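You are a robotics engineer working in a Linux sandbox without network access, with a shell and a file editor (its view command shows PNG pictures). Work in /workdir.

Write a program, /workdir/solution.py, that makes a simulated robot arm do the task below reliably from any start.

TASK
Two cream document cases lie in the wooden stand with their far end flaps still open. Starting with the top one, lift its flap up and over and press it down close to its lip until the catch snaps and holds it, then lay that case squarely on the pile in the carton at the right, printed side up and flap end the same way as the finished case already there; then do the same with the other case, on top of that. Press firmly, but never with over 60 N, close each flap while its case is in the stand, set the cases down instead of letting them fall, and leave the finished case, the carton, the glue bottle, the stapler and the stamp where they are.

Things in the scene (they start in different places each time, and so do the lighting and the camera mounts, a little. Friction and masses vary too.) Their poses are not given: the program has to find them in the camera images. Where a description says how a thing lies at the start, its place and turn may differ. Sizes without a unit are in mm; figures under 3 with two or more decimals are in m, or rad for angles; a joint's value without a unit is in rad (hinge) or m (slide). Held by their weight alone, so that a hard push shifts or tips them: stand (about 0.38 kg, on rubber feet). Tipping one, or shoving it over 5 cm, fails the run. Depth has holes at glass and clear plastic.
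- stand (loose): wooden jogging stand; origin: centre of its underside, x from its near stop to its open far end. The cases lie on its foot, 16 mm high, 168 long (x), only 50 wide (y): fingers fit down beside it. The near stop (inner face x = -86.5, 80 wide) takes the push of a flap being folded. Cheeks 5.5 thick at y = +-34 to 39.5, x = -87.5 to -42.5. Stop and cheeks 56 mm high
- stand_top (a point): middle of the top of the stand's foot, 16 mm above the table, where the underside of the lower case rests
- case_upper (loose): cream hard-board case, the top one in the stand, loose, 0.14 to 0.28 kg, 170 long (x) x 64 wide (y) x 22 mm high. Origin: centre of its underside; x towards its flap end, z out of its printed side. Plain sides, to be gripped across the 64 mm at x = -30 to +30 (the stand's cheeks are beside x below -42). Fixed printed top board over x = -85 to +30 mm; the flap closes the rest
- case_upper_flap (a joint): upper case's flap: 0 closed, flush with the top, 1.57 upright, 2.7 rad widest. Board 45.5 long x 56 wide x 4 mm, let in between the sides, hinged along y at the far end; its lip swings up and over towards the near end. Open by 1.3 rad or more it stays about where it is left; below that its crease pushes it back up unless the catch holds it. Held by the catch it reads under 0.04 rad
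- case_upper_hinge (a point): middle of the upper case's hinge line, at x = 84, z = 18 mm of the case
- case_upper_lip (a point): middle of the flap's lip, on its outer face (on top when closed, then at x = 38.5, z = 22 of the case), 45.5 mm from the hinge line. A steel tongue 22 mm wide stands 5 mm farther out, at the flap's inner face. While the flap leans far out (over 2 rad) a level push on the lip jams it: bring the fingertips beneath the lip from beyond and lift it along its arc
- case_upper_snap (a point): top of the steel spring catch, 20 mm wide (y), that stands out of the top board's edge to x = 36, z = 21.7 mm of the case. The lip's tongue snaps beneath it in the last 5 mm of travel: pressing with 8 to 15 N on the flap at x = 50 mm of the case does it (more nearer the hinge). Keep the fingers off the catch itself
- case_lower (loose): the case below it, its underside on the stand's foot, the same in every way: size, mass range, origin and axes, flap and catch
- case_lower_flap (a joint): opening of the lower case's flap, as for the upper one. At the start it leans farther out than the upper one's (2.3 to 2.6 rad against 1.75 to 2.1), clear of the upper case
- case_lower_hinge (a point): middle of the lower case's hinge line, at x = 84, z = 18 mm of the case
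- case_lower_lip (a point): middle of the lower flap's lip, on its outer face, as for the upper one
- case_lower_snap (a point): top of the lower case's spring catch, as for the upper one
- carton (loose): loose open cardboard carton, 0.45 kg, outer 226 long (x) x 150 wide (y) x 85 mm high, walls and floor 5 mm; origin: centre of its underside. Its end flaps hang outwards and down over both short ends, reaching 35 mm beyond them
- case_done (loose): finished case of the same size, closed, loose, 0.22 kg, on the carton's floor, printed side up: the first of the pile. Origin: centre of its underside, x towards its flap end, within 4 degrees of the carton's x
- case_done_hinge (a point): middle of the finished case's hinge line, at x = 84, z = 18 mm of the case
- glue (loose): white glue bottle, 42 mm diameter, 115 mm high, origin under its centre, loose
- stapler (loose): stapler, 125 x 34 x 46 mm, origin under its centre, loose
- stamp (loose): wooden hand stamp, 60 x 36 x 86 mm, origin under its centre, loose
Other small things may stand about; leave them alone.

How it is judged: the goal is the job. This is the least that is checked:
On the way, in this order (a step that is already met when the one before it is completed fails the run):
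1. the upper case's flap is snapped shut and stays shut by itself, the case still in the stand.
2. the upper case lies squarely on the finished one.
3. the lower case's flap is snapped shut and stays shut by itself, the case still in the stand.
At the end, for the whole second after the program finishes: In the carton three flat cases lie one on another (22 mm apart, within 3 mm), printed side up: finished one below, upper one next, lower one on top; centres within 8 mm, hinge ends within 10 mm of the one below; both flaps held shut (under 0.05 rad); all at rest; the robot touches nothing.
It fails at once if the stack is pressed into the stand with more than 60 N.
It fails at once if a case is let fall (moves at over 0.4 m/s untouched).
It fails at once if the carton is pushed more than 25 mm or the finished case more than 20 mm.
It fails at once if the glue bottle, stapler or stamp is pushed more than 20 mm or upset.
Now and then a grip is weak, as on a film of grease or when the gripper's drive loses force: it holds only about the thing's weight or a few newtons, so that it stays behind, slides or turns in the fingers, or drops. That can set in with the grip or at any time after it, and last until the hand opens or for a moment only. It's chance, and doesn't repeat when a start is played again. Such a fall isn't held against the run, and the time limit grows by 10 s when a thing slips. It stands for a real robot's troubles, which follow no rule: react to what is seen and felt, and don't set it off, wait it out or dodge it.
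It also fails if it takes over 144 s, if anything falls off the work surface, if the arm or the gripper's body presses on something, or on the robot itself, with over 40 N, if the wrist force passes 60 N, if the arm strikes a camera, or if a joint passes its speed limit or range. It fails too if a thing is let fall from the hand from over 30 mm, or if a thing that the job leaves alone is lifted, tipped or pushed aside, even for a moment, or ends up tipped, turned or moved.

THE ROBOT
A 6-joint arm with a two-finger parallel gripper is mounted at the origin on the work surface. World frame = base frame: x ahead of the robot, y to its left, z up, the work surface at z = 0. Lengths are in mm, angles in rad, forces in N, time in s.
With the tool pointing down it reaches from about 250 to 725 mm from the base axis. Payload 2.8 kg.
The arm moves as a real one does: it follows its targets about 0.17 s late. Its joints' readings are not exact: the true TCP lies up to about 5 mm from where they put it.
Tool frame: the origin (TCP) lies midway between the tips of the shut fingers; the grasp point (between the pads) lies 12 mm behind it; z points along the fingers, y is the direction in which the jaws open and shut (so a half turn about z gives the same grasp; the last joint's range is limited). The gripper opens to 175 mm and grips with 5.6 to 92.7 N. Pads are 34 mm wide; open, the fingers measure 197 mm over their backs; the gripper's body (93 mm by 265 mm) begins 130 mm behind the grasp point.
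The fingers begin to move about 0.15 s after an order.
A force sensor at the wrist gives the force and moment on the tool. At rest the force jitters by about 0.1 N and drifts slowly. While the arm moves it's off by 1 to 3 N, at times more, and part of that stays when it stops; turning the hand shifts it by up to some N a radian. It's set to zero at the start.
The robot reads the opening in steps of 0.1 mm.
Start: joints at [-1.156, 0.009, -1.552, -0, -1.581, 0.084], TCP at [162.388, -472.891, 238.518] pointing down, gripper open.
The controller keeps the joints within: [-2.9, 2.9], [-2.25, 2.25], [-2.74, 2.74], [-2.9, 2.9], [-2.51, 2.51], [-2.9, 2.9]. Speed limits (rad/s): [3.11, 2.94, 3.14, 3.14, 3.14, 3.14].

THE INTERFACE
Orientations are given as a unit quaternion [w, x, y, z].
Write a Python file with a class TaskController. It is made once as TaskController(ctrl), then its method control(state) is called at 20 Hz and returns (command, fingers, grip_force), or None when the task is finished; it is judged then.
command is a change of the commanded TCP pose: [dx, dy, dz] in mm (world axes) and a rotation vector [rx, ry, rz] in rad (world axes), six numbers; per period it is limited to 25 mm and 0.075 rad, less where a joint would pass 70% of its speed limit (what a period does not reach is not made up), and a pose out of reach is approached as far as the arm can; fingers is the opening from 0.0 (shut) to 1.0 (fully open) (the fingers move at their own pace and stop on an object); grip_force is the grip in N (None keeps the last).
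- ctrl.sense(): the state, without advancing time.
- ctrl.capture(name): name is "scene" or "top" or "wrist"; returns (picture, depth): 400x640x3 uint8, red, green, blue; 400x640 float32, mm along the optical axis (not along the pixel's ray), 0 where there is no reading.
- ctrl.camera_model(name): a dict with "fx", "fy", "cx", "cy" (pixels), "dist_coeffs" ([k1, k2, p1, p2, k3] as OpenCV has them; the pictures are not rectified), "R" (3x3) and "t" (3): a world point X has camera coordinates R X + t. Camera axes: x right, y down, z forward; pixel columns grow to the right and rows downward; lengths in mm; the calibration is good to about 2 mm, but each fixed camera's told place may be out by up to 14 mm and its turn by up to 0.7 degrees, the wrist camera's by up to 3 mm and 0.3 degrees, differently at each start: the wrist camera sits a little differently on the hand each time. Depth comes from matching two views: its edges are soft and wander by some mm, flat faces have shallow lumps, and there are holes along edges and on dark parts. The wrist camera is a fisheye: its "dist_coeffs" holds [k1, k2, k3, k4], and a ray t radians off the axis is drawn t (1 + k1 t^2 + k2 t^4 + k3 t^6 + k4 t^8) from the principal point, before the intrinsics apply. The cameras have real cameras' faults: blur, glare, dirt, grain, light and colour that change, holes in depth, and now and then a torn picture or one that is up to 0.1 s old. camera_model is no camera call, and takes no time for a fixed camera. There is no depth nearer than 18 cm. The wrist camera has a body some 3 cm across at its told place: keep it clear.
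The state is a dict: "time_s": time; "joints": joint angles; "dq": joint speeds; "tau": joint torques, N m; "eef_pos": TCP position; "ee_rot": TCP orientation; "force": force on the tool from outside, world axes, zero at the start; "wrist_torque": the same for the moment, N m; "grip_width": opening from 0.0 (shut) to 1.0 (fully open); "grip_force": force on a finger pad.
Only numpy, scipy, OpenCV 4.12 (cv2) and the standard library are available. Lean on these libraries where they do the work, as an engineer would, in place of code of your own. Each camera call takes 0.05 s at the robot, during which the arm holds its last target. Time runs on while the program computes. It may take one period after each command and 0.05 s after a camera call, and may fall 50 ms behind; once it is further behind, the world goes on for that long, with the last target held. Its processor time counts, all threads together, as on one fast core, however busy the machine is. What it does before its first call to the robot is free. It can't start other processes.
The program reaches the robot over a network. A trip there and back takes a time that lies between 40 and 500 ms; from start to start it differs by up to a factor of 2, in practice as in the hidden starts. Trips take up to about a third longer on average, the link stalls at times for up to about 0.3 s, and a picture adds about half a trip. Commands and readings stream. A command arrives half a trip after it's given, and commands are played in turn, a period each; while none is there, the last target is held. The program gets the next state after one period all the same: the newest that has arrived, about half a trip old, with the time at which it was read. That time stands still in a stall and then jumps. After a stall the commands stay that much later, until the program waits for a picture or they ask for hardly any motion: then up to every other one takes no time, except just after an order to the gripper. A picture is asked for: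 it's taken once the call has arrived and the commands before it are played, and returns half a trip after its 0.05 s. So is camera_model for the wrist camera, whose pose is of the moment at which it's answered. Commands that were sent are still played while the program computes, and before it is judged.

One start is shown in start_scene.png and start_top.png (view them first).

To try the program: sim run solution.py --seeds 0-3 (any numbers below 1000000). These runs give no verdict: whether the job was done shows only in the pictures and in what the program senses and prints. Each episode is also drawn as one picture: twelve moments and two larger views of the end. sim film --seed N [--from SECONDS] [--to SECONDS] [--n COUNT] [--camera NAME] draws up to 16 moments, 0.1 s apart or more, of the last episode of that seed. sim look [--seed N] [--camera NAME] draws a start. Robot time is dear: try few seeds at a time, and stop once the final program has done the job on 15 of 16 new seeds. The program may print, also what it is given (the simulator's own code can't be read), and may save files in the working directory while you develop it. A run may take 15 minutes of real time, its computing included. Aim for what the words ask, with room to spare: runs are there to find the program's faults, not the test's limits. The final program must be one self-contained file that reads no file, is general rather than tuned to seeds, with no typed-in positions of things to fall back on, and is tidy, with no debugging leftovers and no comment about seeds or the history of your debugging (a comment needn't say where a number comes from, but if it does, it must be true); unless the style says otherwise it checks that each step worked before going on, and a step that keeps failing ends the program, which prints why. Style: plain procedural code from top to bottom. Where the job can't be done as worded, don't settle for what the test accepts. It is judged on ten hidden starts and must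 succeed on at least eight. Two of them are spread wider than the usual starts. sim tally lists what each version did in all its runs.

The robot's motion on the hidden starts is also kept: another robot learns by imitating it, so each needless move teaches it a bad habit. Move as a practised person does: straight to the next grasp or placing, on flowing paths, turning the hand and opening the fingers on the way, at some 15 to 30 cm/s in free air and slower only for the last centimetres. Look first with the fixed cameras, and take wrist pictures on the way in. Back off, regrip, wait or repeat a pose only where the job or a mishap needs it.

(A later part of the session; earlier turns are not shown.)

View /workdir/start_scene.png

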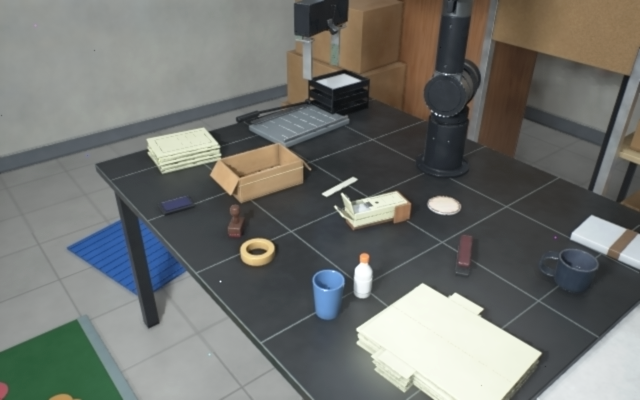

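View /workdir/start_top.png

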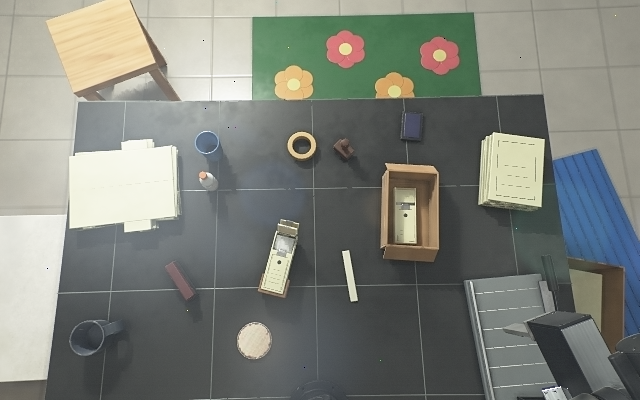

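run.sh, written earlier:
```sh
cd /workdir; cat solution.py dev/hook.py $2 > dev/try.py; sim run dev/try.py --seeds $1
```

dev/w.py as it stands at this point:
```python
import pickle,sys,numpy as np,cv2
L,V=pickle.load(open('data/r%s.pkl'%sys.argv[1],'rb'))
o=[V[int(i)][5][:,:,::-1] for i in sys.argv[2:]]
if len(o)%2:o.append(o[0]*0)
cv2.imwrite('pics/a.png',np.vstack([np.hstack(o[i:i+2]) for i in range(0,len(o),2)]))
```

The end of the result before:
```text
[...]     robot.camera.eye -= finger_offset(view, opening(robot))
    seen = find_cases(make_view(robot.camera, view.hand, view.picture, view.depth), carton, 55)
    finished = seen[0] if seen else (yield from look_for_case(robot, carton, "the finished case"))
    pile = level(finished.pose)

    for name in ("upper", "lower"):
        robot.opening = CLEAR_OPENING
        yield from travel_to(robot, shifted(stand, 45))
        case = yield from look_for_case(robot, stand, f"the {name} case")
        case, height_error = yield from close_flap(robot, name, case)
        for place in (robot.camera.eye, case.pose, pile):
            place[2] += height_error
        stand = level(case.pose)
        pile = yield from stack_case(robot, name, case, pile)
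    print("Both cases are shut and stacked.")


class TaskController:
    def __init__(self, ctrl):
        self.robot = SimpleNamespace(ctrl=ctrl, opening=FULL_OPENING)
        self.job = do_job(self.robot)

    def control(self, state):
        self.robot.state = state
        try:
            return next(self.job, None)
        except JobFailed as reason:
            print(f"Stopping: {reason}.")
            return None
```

```bash
cd /workdir; sim run solution.py --seeds 300-307
```

```text
seed 300: ran (37.53 s, 0.53 s of it while the program computed)
  peaks (forces smoothed over 0.04 s; joint_speed as a share of its limit): {'wrist_N': 25.57, 'joint_speed': 0.18}
  printed:
    Both cases are shut and stacked.
seed 301: ran (37.75 s, 0.63 s of it while the program computed)
  peaks (forces smoothed over 0.04 s; joint_speed as a share of its limit): {'wrist_N': 31.97, 'joint_speed': 0.18}
  printed:
    Both cases are shut and stacked.
seed 302: ran (39.72 s, 0.54 s of it while the program computed)
  peaks (forces smoothed over 0.04 s; joint_speed as a share of its limit): {'wrist_N': 31.38, 'joint_speed': 0.2}
  printed:
    Both cases are shut and stacked.
seed 303: ran (39.91 s, 0.7 s of it while the program computed)
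  peaks (forces smoothed over 0.04 s; joint_speed as a share of its limit): {'wrist_N': 35.27, 'joint_speed': 0.43}
  printed:
    Both cases are shut and stacked.
seed 304: ran (43.71 s, 0.6 s of it while the program computed)
  peaks (forces smoothed over 0.04 s; joint_speed as a share of its limit): {'wrist_N': 29.02, 'joint_speed': 0.17}
  printed:
    Both cases are shut and stacked.
seed 305: ran (42.98 s, 0.6 s of it while the program computed)
  peaks (forces smoothed over 0.04 s; joint_speed as a share of its limit): {'wrist_N': 35.58, 'joint_speed': 0.24}
  printed:
    Both cases are shut and stacked.
seed 306: ran (44.23 s, 0.47 s of it while the program computed)
  peaks (forces smoothed over 0.04 s; joint_speed as a share of its limit): {'wrist_N': 29.49, 'joint_speed': 0.17}
  printed:
    Both cases are shut and stacked.
seed 307: ran (43.12 s, 0.57 s of it while the program computed)
  peaks (forces smoothed over 0.04 s; joint_speed as a share of its limit): {'wrist_N': 33.27, 'joint_speed': 0.19}
  printed:
    Both cases are shut and stacked.
seed 300 drawn, picture: /workdir/pics/film_47_300.png
seed 301 drawn, picture: /workdir/pics/film_47_301.png
seed 302 drawn, picture: /workdir/pics/film_47_302.png
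seed 303 drawn, picture: /workdir/pics/film_47_303.png
seed 304 drawn, picture: /workdir/pics/film_47_304.png
seed 305 drawn, picture: /workdir/pics/film_47_305.png
seed 306 drawn, picture: /workdir/pics/film_47_306.png
seed 307 drawn, picture: /workdir/pics/film_47_307.png
8 run
```

```bash
cd /workdir; cat > dev/ends.py <<'E'
import cv2,numpy as np,sys
o=[]
for f in sys.argv[1:]:
    a=cv2.imread(f);A=a[0:225,0:300];B=a[450:675,900:1200]
    d=cv2.absdiff(cv2.GaussianBlur(A,(3,3),0),cv2.GaussianBlur(B,(3,3),0)).max(2)
    v=B.copy();v[d>35]=(0,0,255)
    v=cv2.resize(v[50:200,60:270],(504,360),interpolation=cv2.INTER_CUBIC)
    w=cv2.resize(a[790:970,230:380],(300,360),interpolation=cv2.INTER_CUBIC)
    o.append(cv2.putText(np.hstack([w,v]),f[-7:-4],(4,20),0,.7,(0,255,255),2))
cv2.imwrite('pics/a.png',np.vstack([np.hstack(o[i:i+2]) for i in range(0,len(o),2)]))
E
python dev/ends.py pics/film_47_30*.png
```

View /workdir/pics/a.png

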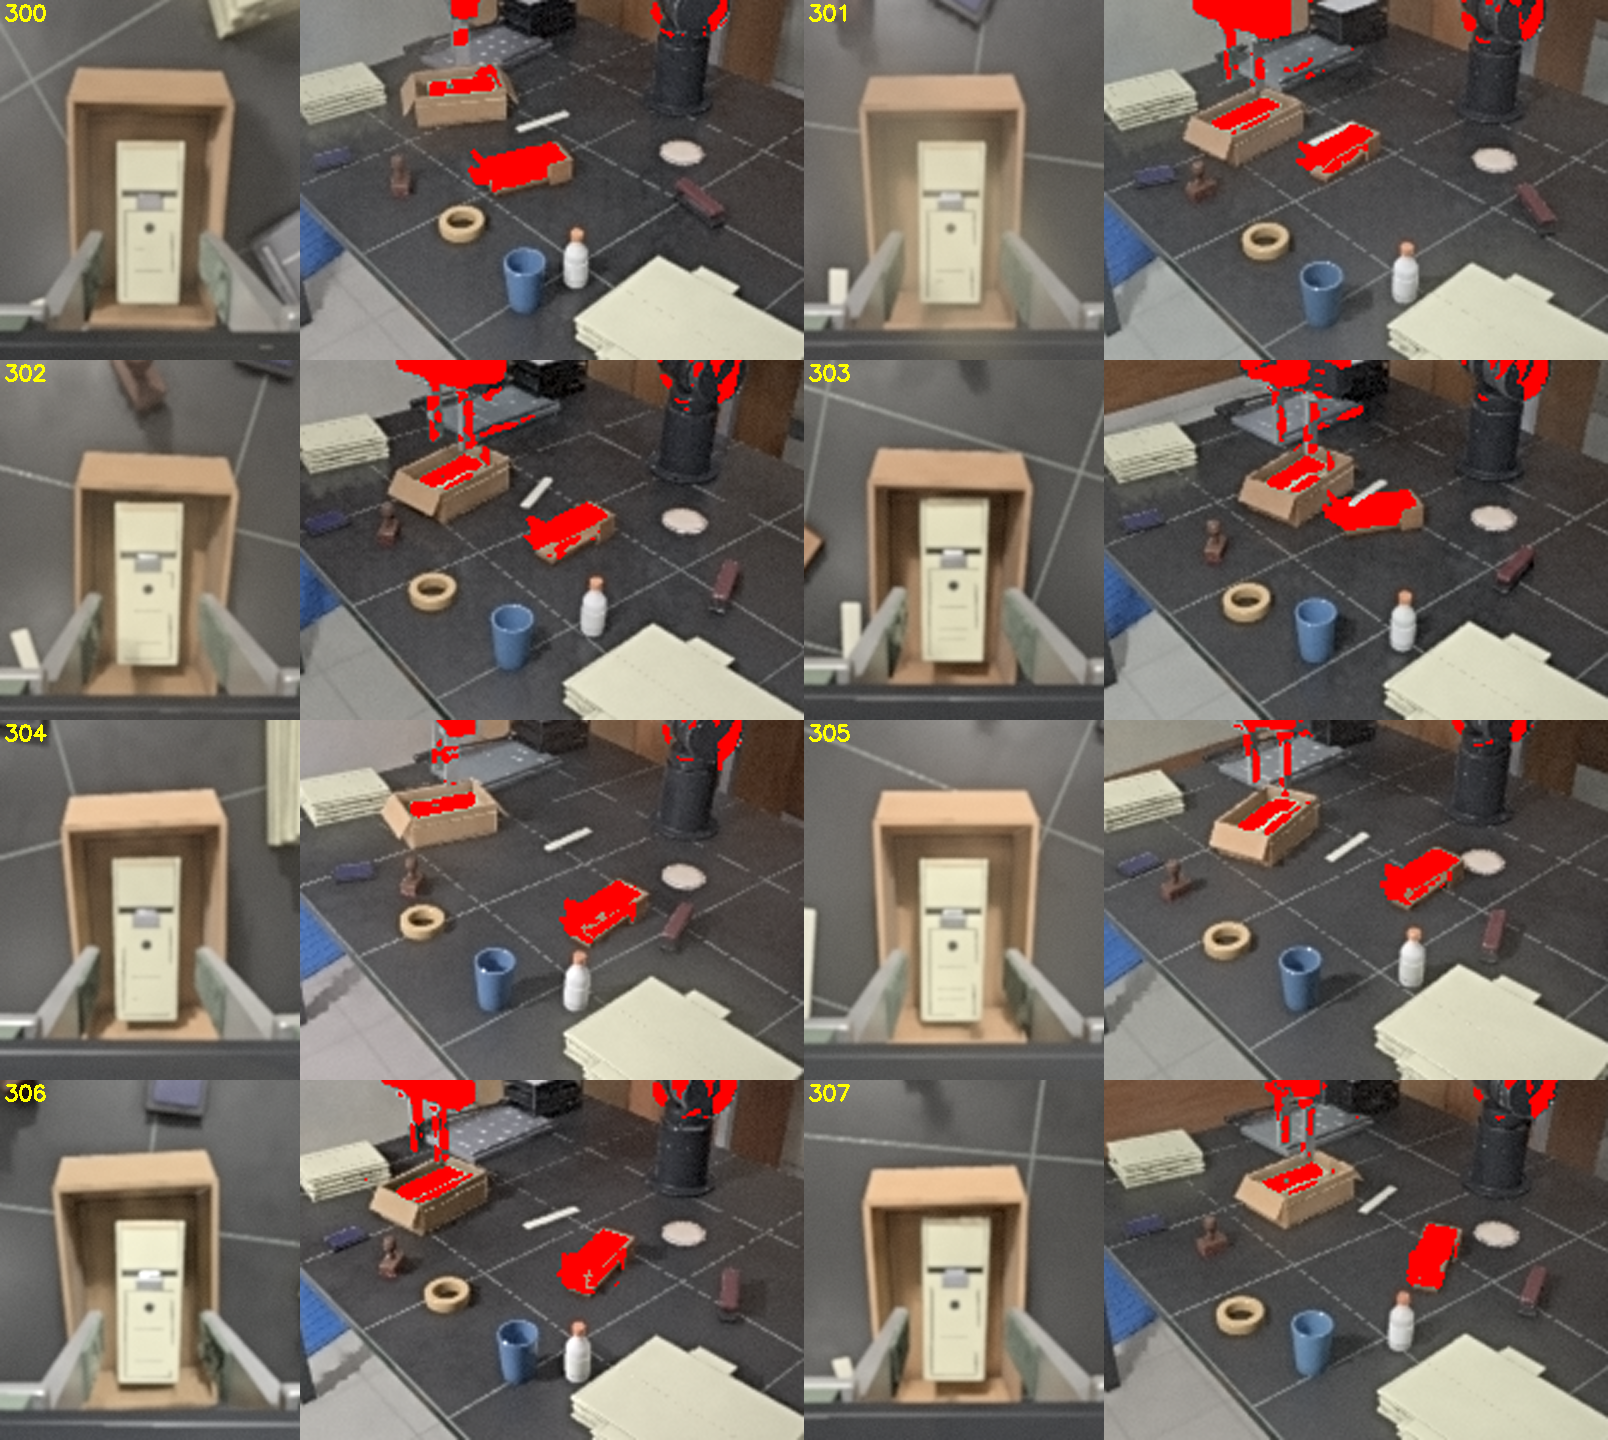

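```bash
cd /workdir; sim run solution.py --seeds 308-315 | tee /tmp/o.txt | grep -v drawn; python dev/ends.py $(grep drawn /tmp/o.txt | awk '{print $NF}')
```

View /workdir/pics/a.png

```text
seed 308: ran (41.1 s, 0.55 s of it while the program computed)
  peaks (forces smoothed over 0.04 s; joint_speed as a share of its limit): {'wrist_N': 37.73, 'joint_speed': 0.28}
  printed:
    Both cases are shut and stacked.
seed 309: ran (55.16 s, 0.78 s of it while the program computed)
  peaks (forces smoothed over 0.04 s; joint_speed as a share of its limit): {'wrist_N': 32.47, 'joint_speed': 0.17}
  printed:
    The upper case is not square on the pile; taking it again.
    The upper case is not square on the pile; taking it again.
    Both cases are shut and stacked.
seed 310: ran (44.93 s, 0.72 s of it while the program computed)
  peaks (forces smoothed over 0.04 s; joint_speed as a share of its limit): {'wrist_N': 29.62, 'joint_speed': 0.21}
  printed:
    The upper case is not square on the pile; taking it again.
    Both cases are shut and stacked.
seed 311: ran (40.69 s, 0.55 s of it while the program computed)
  peaks (forces smoothed over 0.04 s; joint_speed as a share of its limit): {'wrist_N': 32.01, 'joint_speed': 0.21}
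  printed:
    Both cases are shut and stacked.
seed 312: ran (44.12 s, 0.67 s of it while the program computed)
  peaks (forces smoothed over 0.04 s; joint_speed as a share of its limit): {'wrist_N': 27.06, 'joint_speed': 0.25}
  printed:
    Both cases are shut and stacked.
seed 313: ran (38.68 s, 0.67 s of it while the program computed)
  peaks (forces smoothed over 0.04 s; joint_speed as a share of its limit): {'wrist_N': 34.04, 'joint_speed': 0.18}
  printed:
    Both cases are shut and stacked.
seed 314: ran (58.64 s, 0.41 s of it while the program computed)
  peaks (forces smoothed over 0.04 s; joint_speed as a share of its limit): {'wrist_N': 33.95, 'joint_speed': 0.21}
  printed:
    Both cases are shut and stacked.
seed 315: ran (38.26 s, 0.72 s of it while the program computed)
  peaks (forces smoothed over 0.04 s; joint_speed as a share of its limit): {'wrist_N': 26.33, 'joint_speed': 0.36}
  printed:
    Both cases are shut and stacked.
8 run
```

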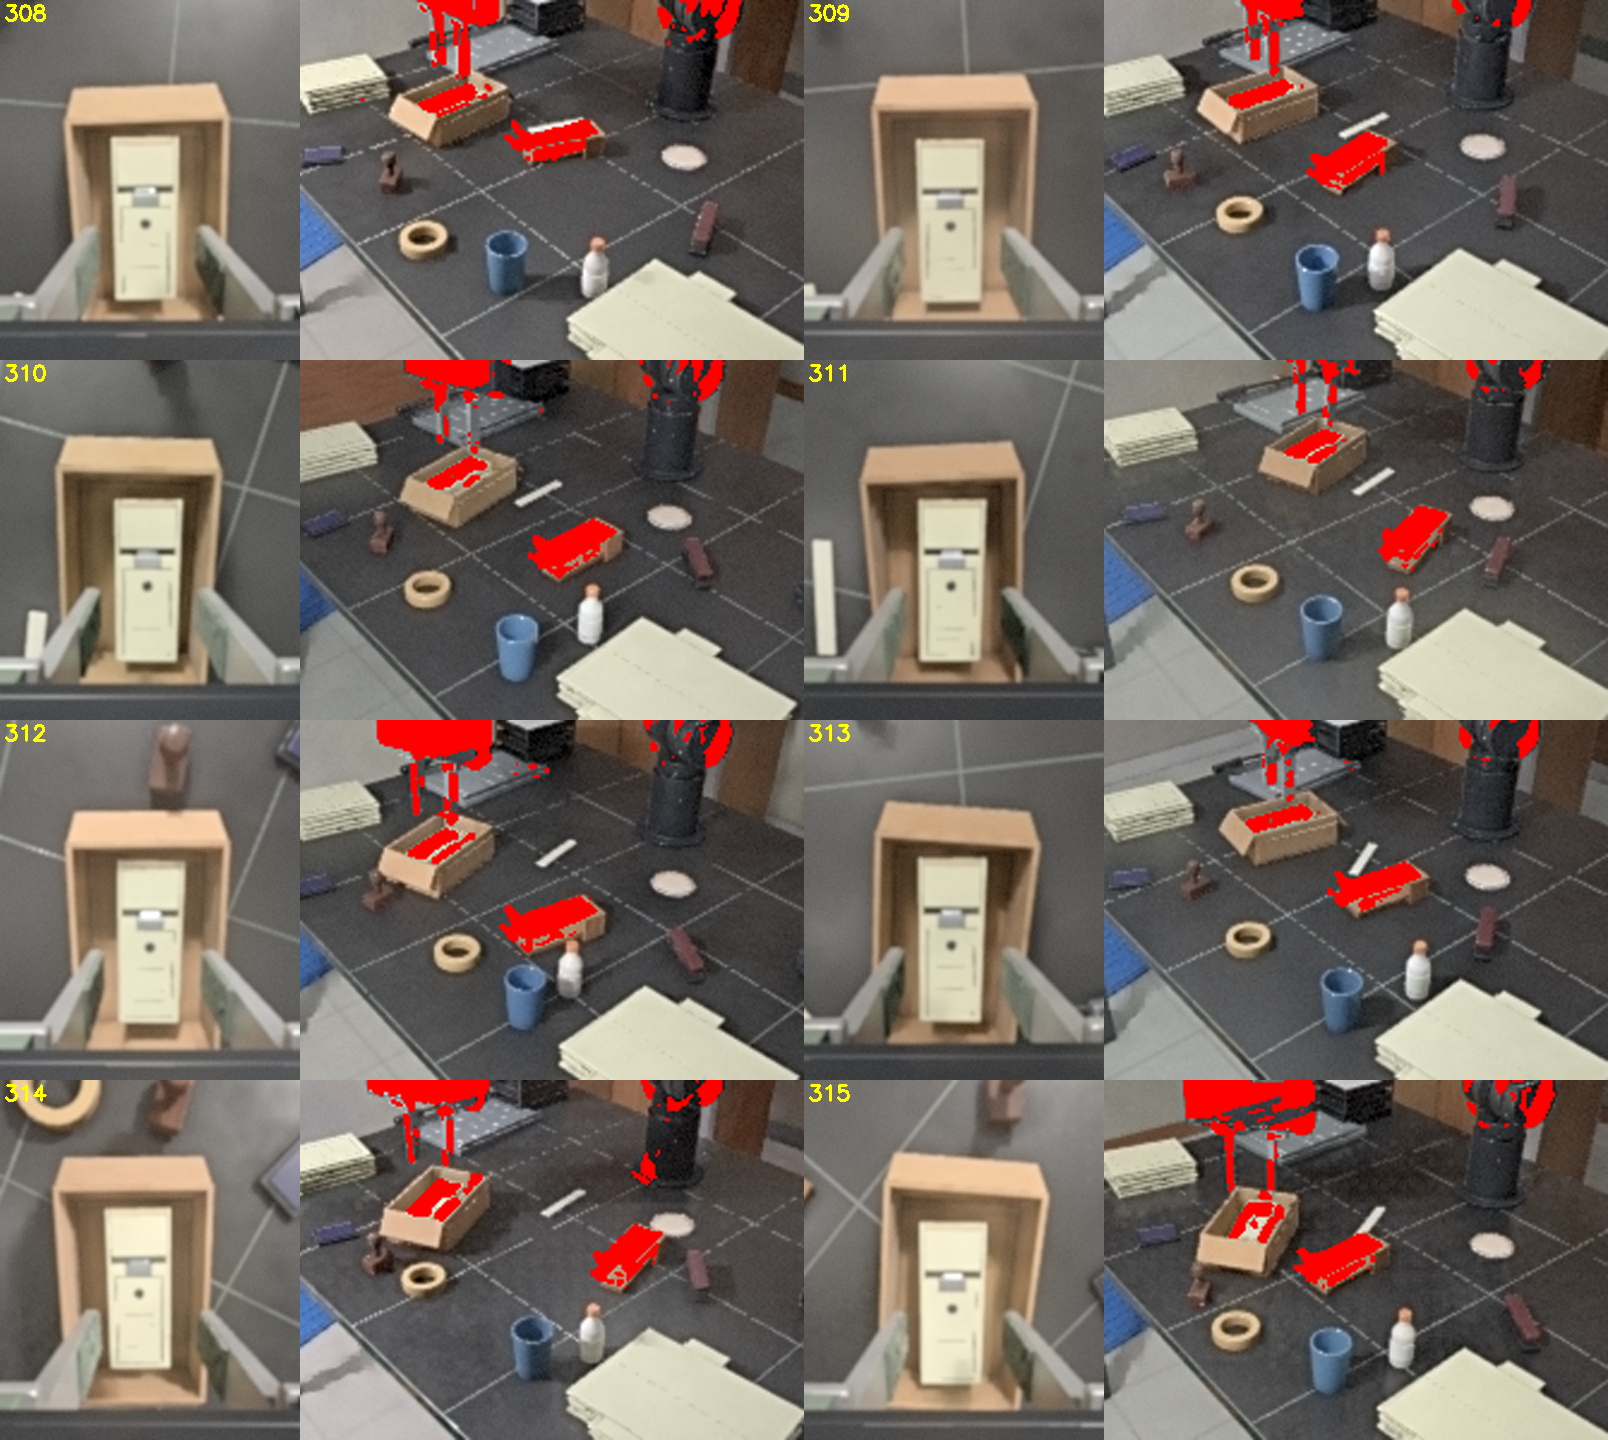

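```bash
cd /workdir; sim film --seed 309 --from 13 --to 34 --n 16 --camera wrist; sim film --seed 310 --from 11.5 --to 24 --n 16 --camera wrist; sim film --seed 314 --from 2 --to 58 --n 16 --camera wrist
```

```text
picture: /workdir/pics/part_2_309.png
picture: /workdir/pics/part_3_310.png
picture: /workdir/pics/part_4_314.png
```

View /workdir/pics/part_2_309.png

View /workdir/pics/part_3_310.png

View /workdir/pics/part_4_314.png

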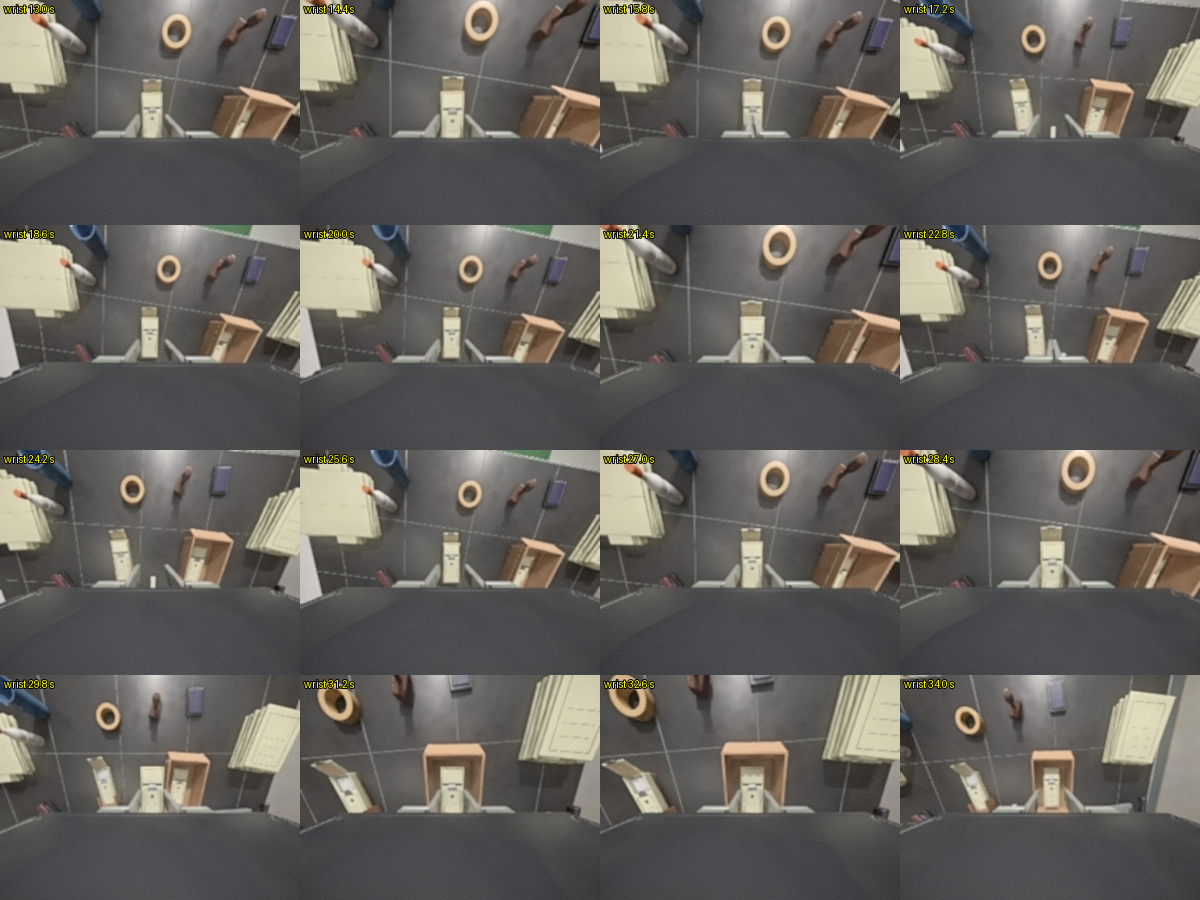

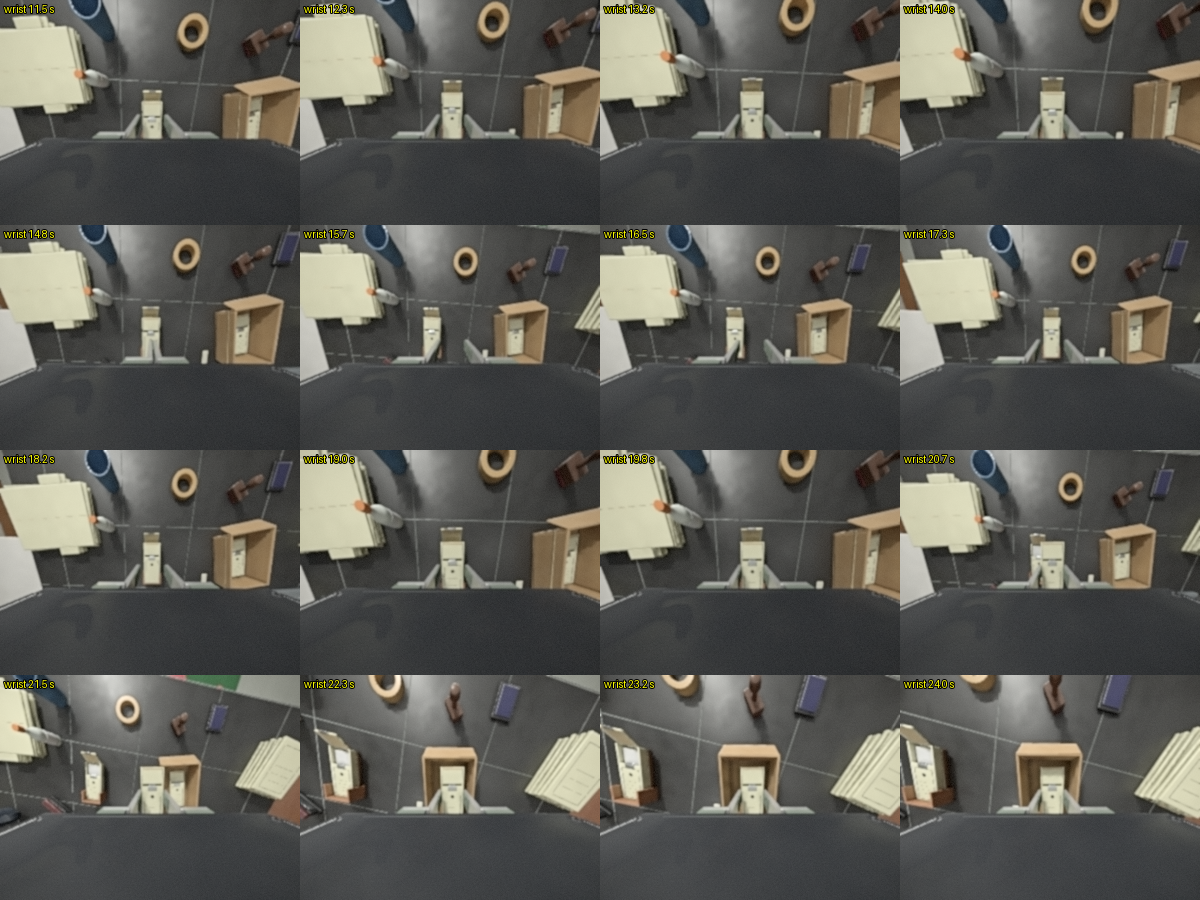

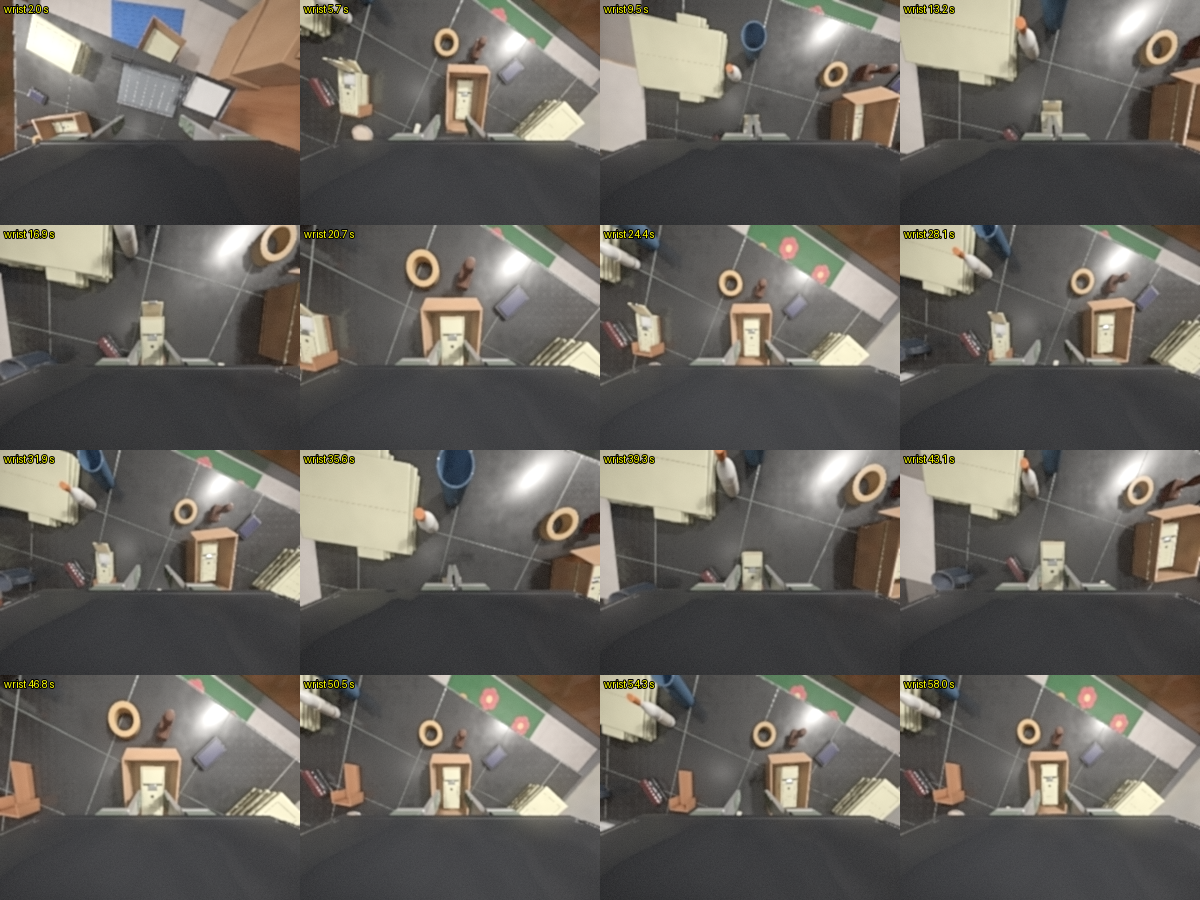

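```bash
cd /workdir; sh dev/run.sh 314 | grep -v "room\|side\|flap" | tee /tmp/o.txt; n=$(grep name /tmp/o.txt | awk '{print $2}'); python - <<E
import pickle,numpy as np,cv2
L,V=pickle.load(open('data/r$n.pkl','rb'))
o=[cv2.putText(cv2.resize(v[5][110:310,280:390,::-1],None,fx=2.5,fy=2.5,interpolation=cv2.INTER_CUBIC),str(i),(4,20),0,.7,(0,0,255),2) for i,v in enumerate(V)][1:13]
o+=[o[0]*0]*(12-len(o))
cv2.imwrite('pics/a.png',np.vstack([np.hstack(o[:6]),np.hstack(o[6:])]))
E
```

View /workdir/pics/a.png

```text
seed 314: ran (51.57 s, 0.41 s of it while the program computed)
  peaks (forces smoothed over 0.04 s; joint_speed as a share of its limit): {'wrist_N': 32.26, 'joint_speed': 0.21}
  printed:
    name 616
    shape [405.0 231.0  15.0] 5.0
    shape [ 597.0 -201.0   30.0] 14.2
    fingers [0.4 1.6 0.0]
    4.5 v1 [ 606.1 -192.1   26.1   25.7    0.1    0.8] 0.76 shut; rel [  72.8    3.5 -114.4   -4.3    0.1    0.8]
    8.0 v2 [408.4 232.9  60.5  13.8   0.4  -0.2] 0.68 open; rel [-41.8   1.0 -79.7  -1.1   0.5  -0.2]
      press True z 56.8 goal 52.6 [-3.9 -0.6 18.6] 2.51s
    14.6 v3 [407.2 231.4  60.1  14.0   0.4  -0.2] 0.76 shut; rel [ -1.8  -0.5 -18.5   0.2   0.4  -0.1]
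    20.2 v4 [ 607.7 -191.8   61.1   25.5    0.3   -0.2] 0.55 shut; rel [ 1.3 -0.2 17.6 -0.2  0.4 -0.2]
      press True z 28.3 goal 27.0 [-1.1  0.3  8.2] 0.93s
    23.6 v5 [ 606.9 -192.2   47.0   26.0    0.0    0.3] 0.58 shut; rel [  2.0  -0.7 -92.9   0.3   0.1   0.2]
      placed [ 0.6 -0.4 23.6  0.3  0.0  0.3]
    26.9 v6 [407.4 233.2  35.3  14.1   0.6  -0.2] 0.73 open; rel [ -44.2    2.0 -105.0    0.2    0.6   -0.2]
      press True z 34.9 goal 30.6 [-3.3 -1.3 21.2] 1.69s
    33.6 v7 [405.5 230.8  35.4  14.0   0.5  -0.2] 0.73 shut; rel [ -2.6  -1.5 -17.9  -0.1   0.5  -0.2]
    39.2 v8 [ 608.4 -191.7   84.8   26.0    0.3   -0.2] 0.57 shut; rel [ 1.2 -0.2 17.5 -0.0  0.4 -0.2]
      press True z 50.3 goal 48.8 [-0.4  0.2  4.2] 2.00s
    43.7 v9 rel 
    45.1 v10 rel 
    47.5 v11 [ 604.0 -193.9   68.1   26.6    0.2    0.1] 0.70 shut; rel [  19.2 -233.4  -72.1    6.6    0.2    0.1]
    49.9 v12 [ 607.4 -192.9   67.6   26.8    0.2    0.3] 0.75 shut; rel [  3.2  -0.7 -73.0   0.2   0.2   0.3]
      placed [ 0.1 -0.9 20.6  0.8  0.2  0.3]
    Both cases are shut and stacked.
seed 314 drawn, picture: /workdir/pics/film_56_314.png
1 run
```

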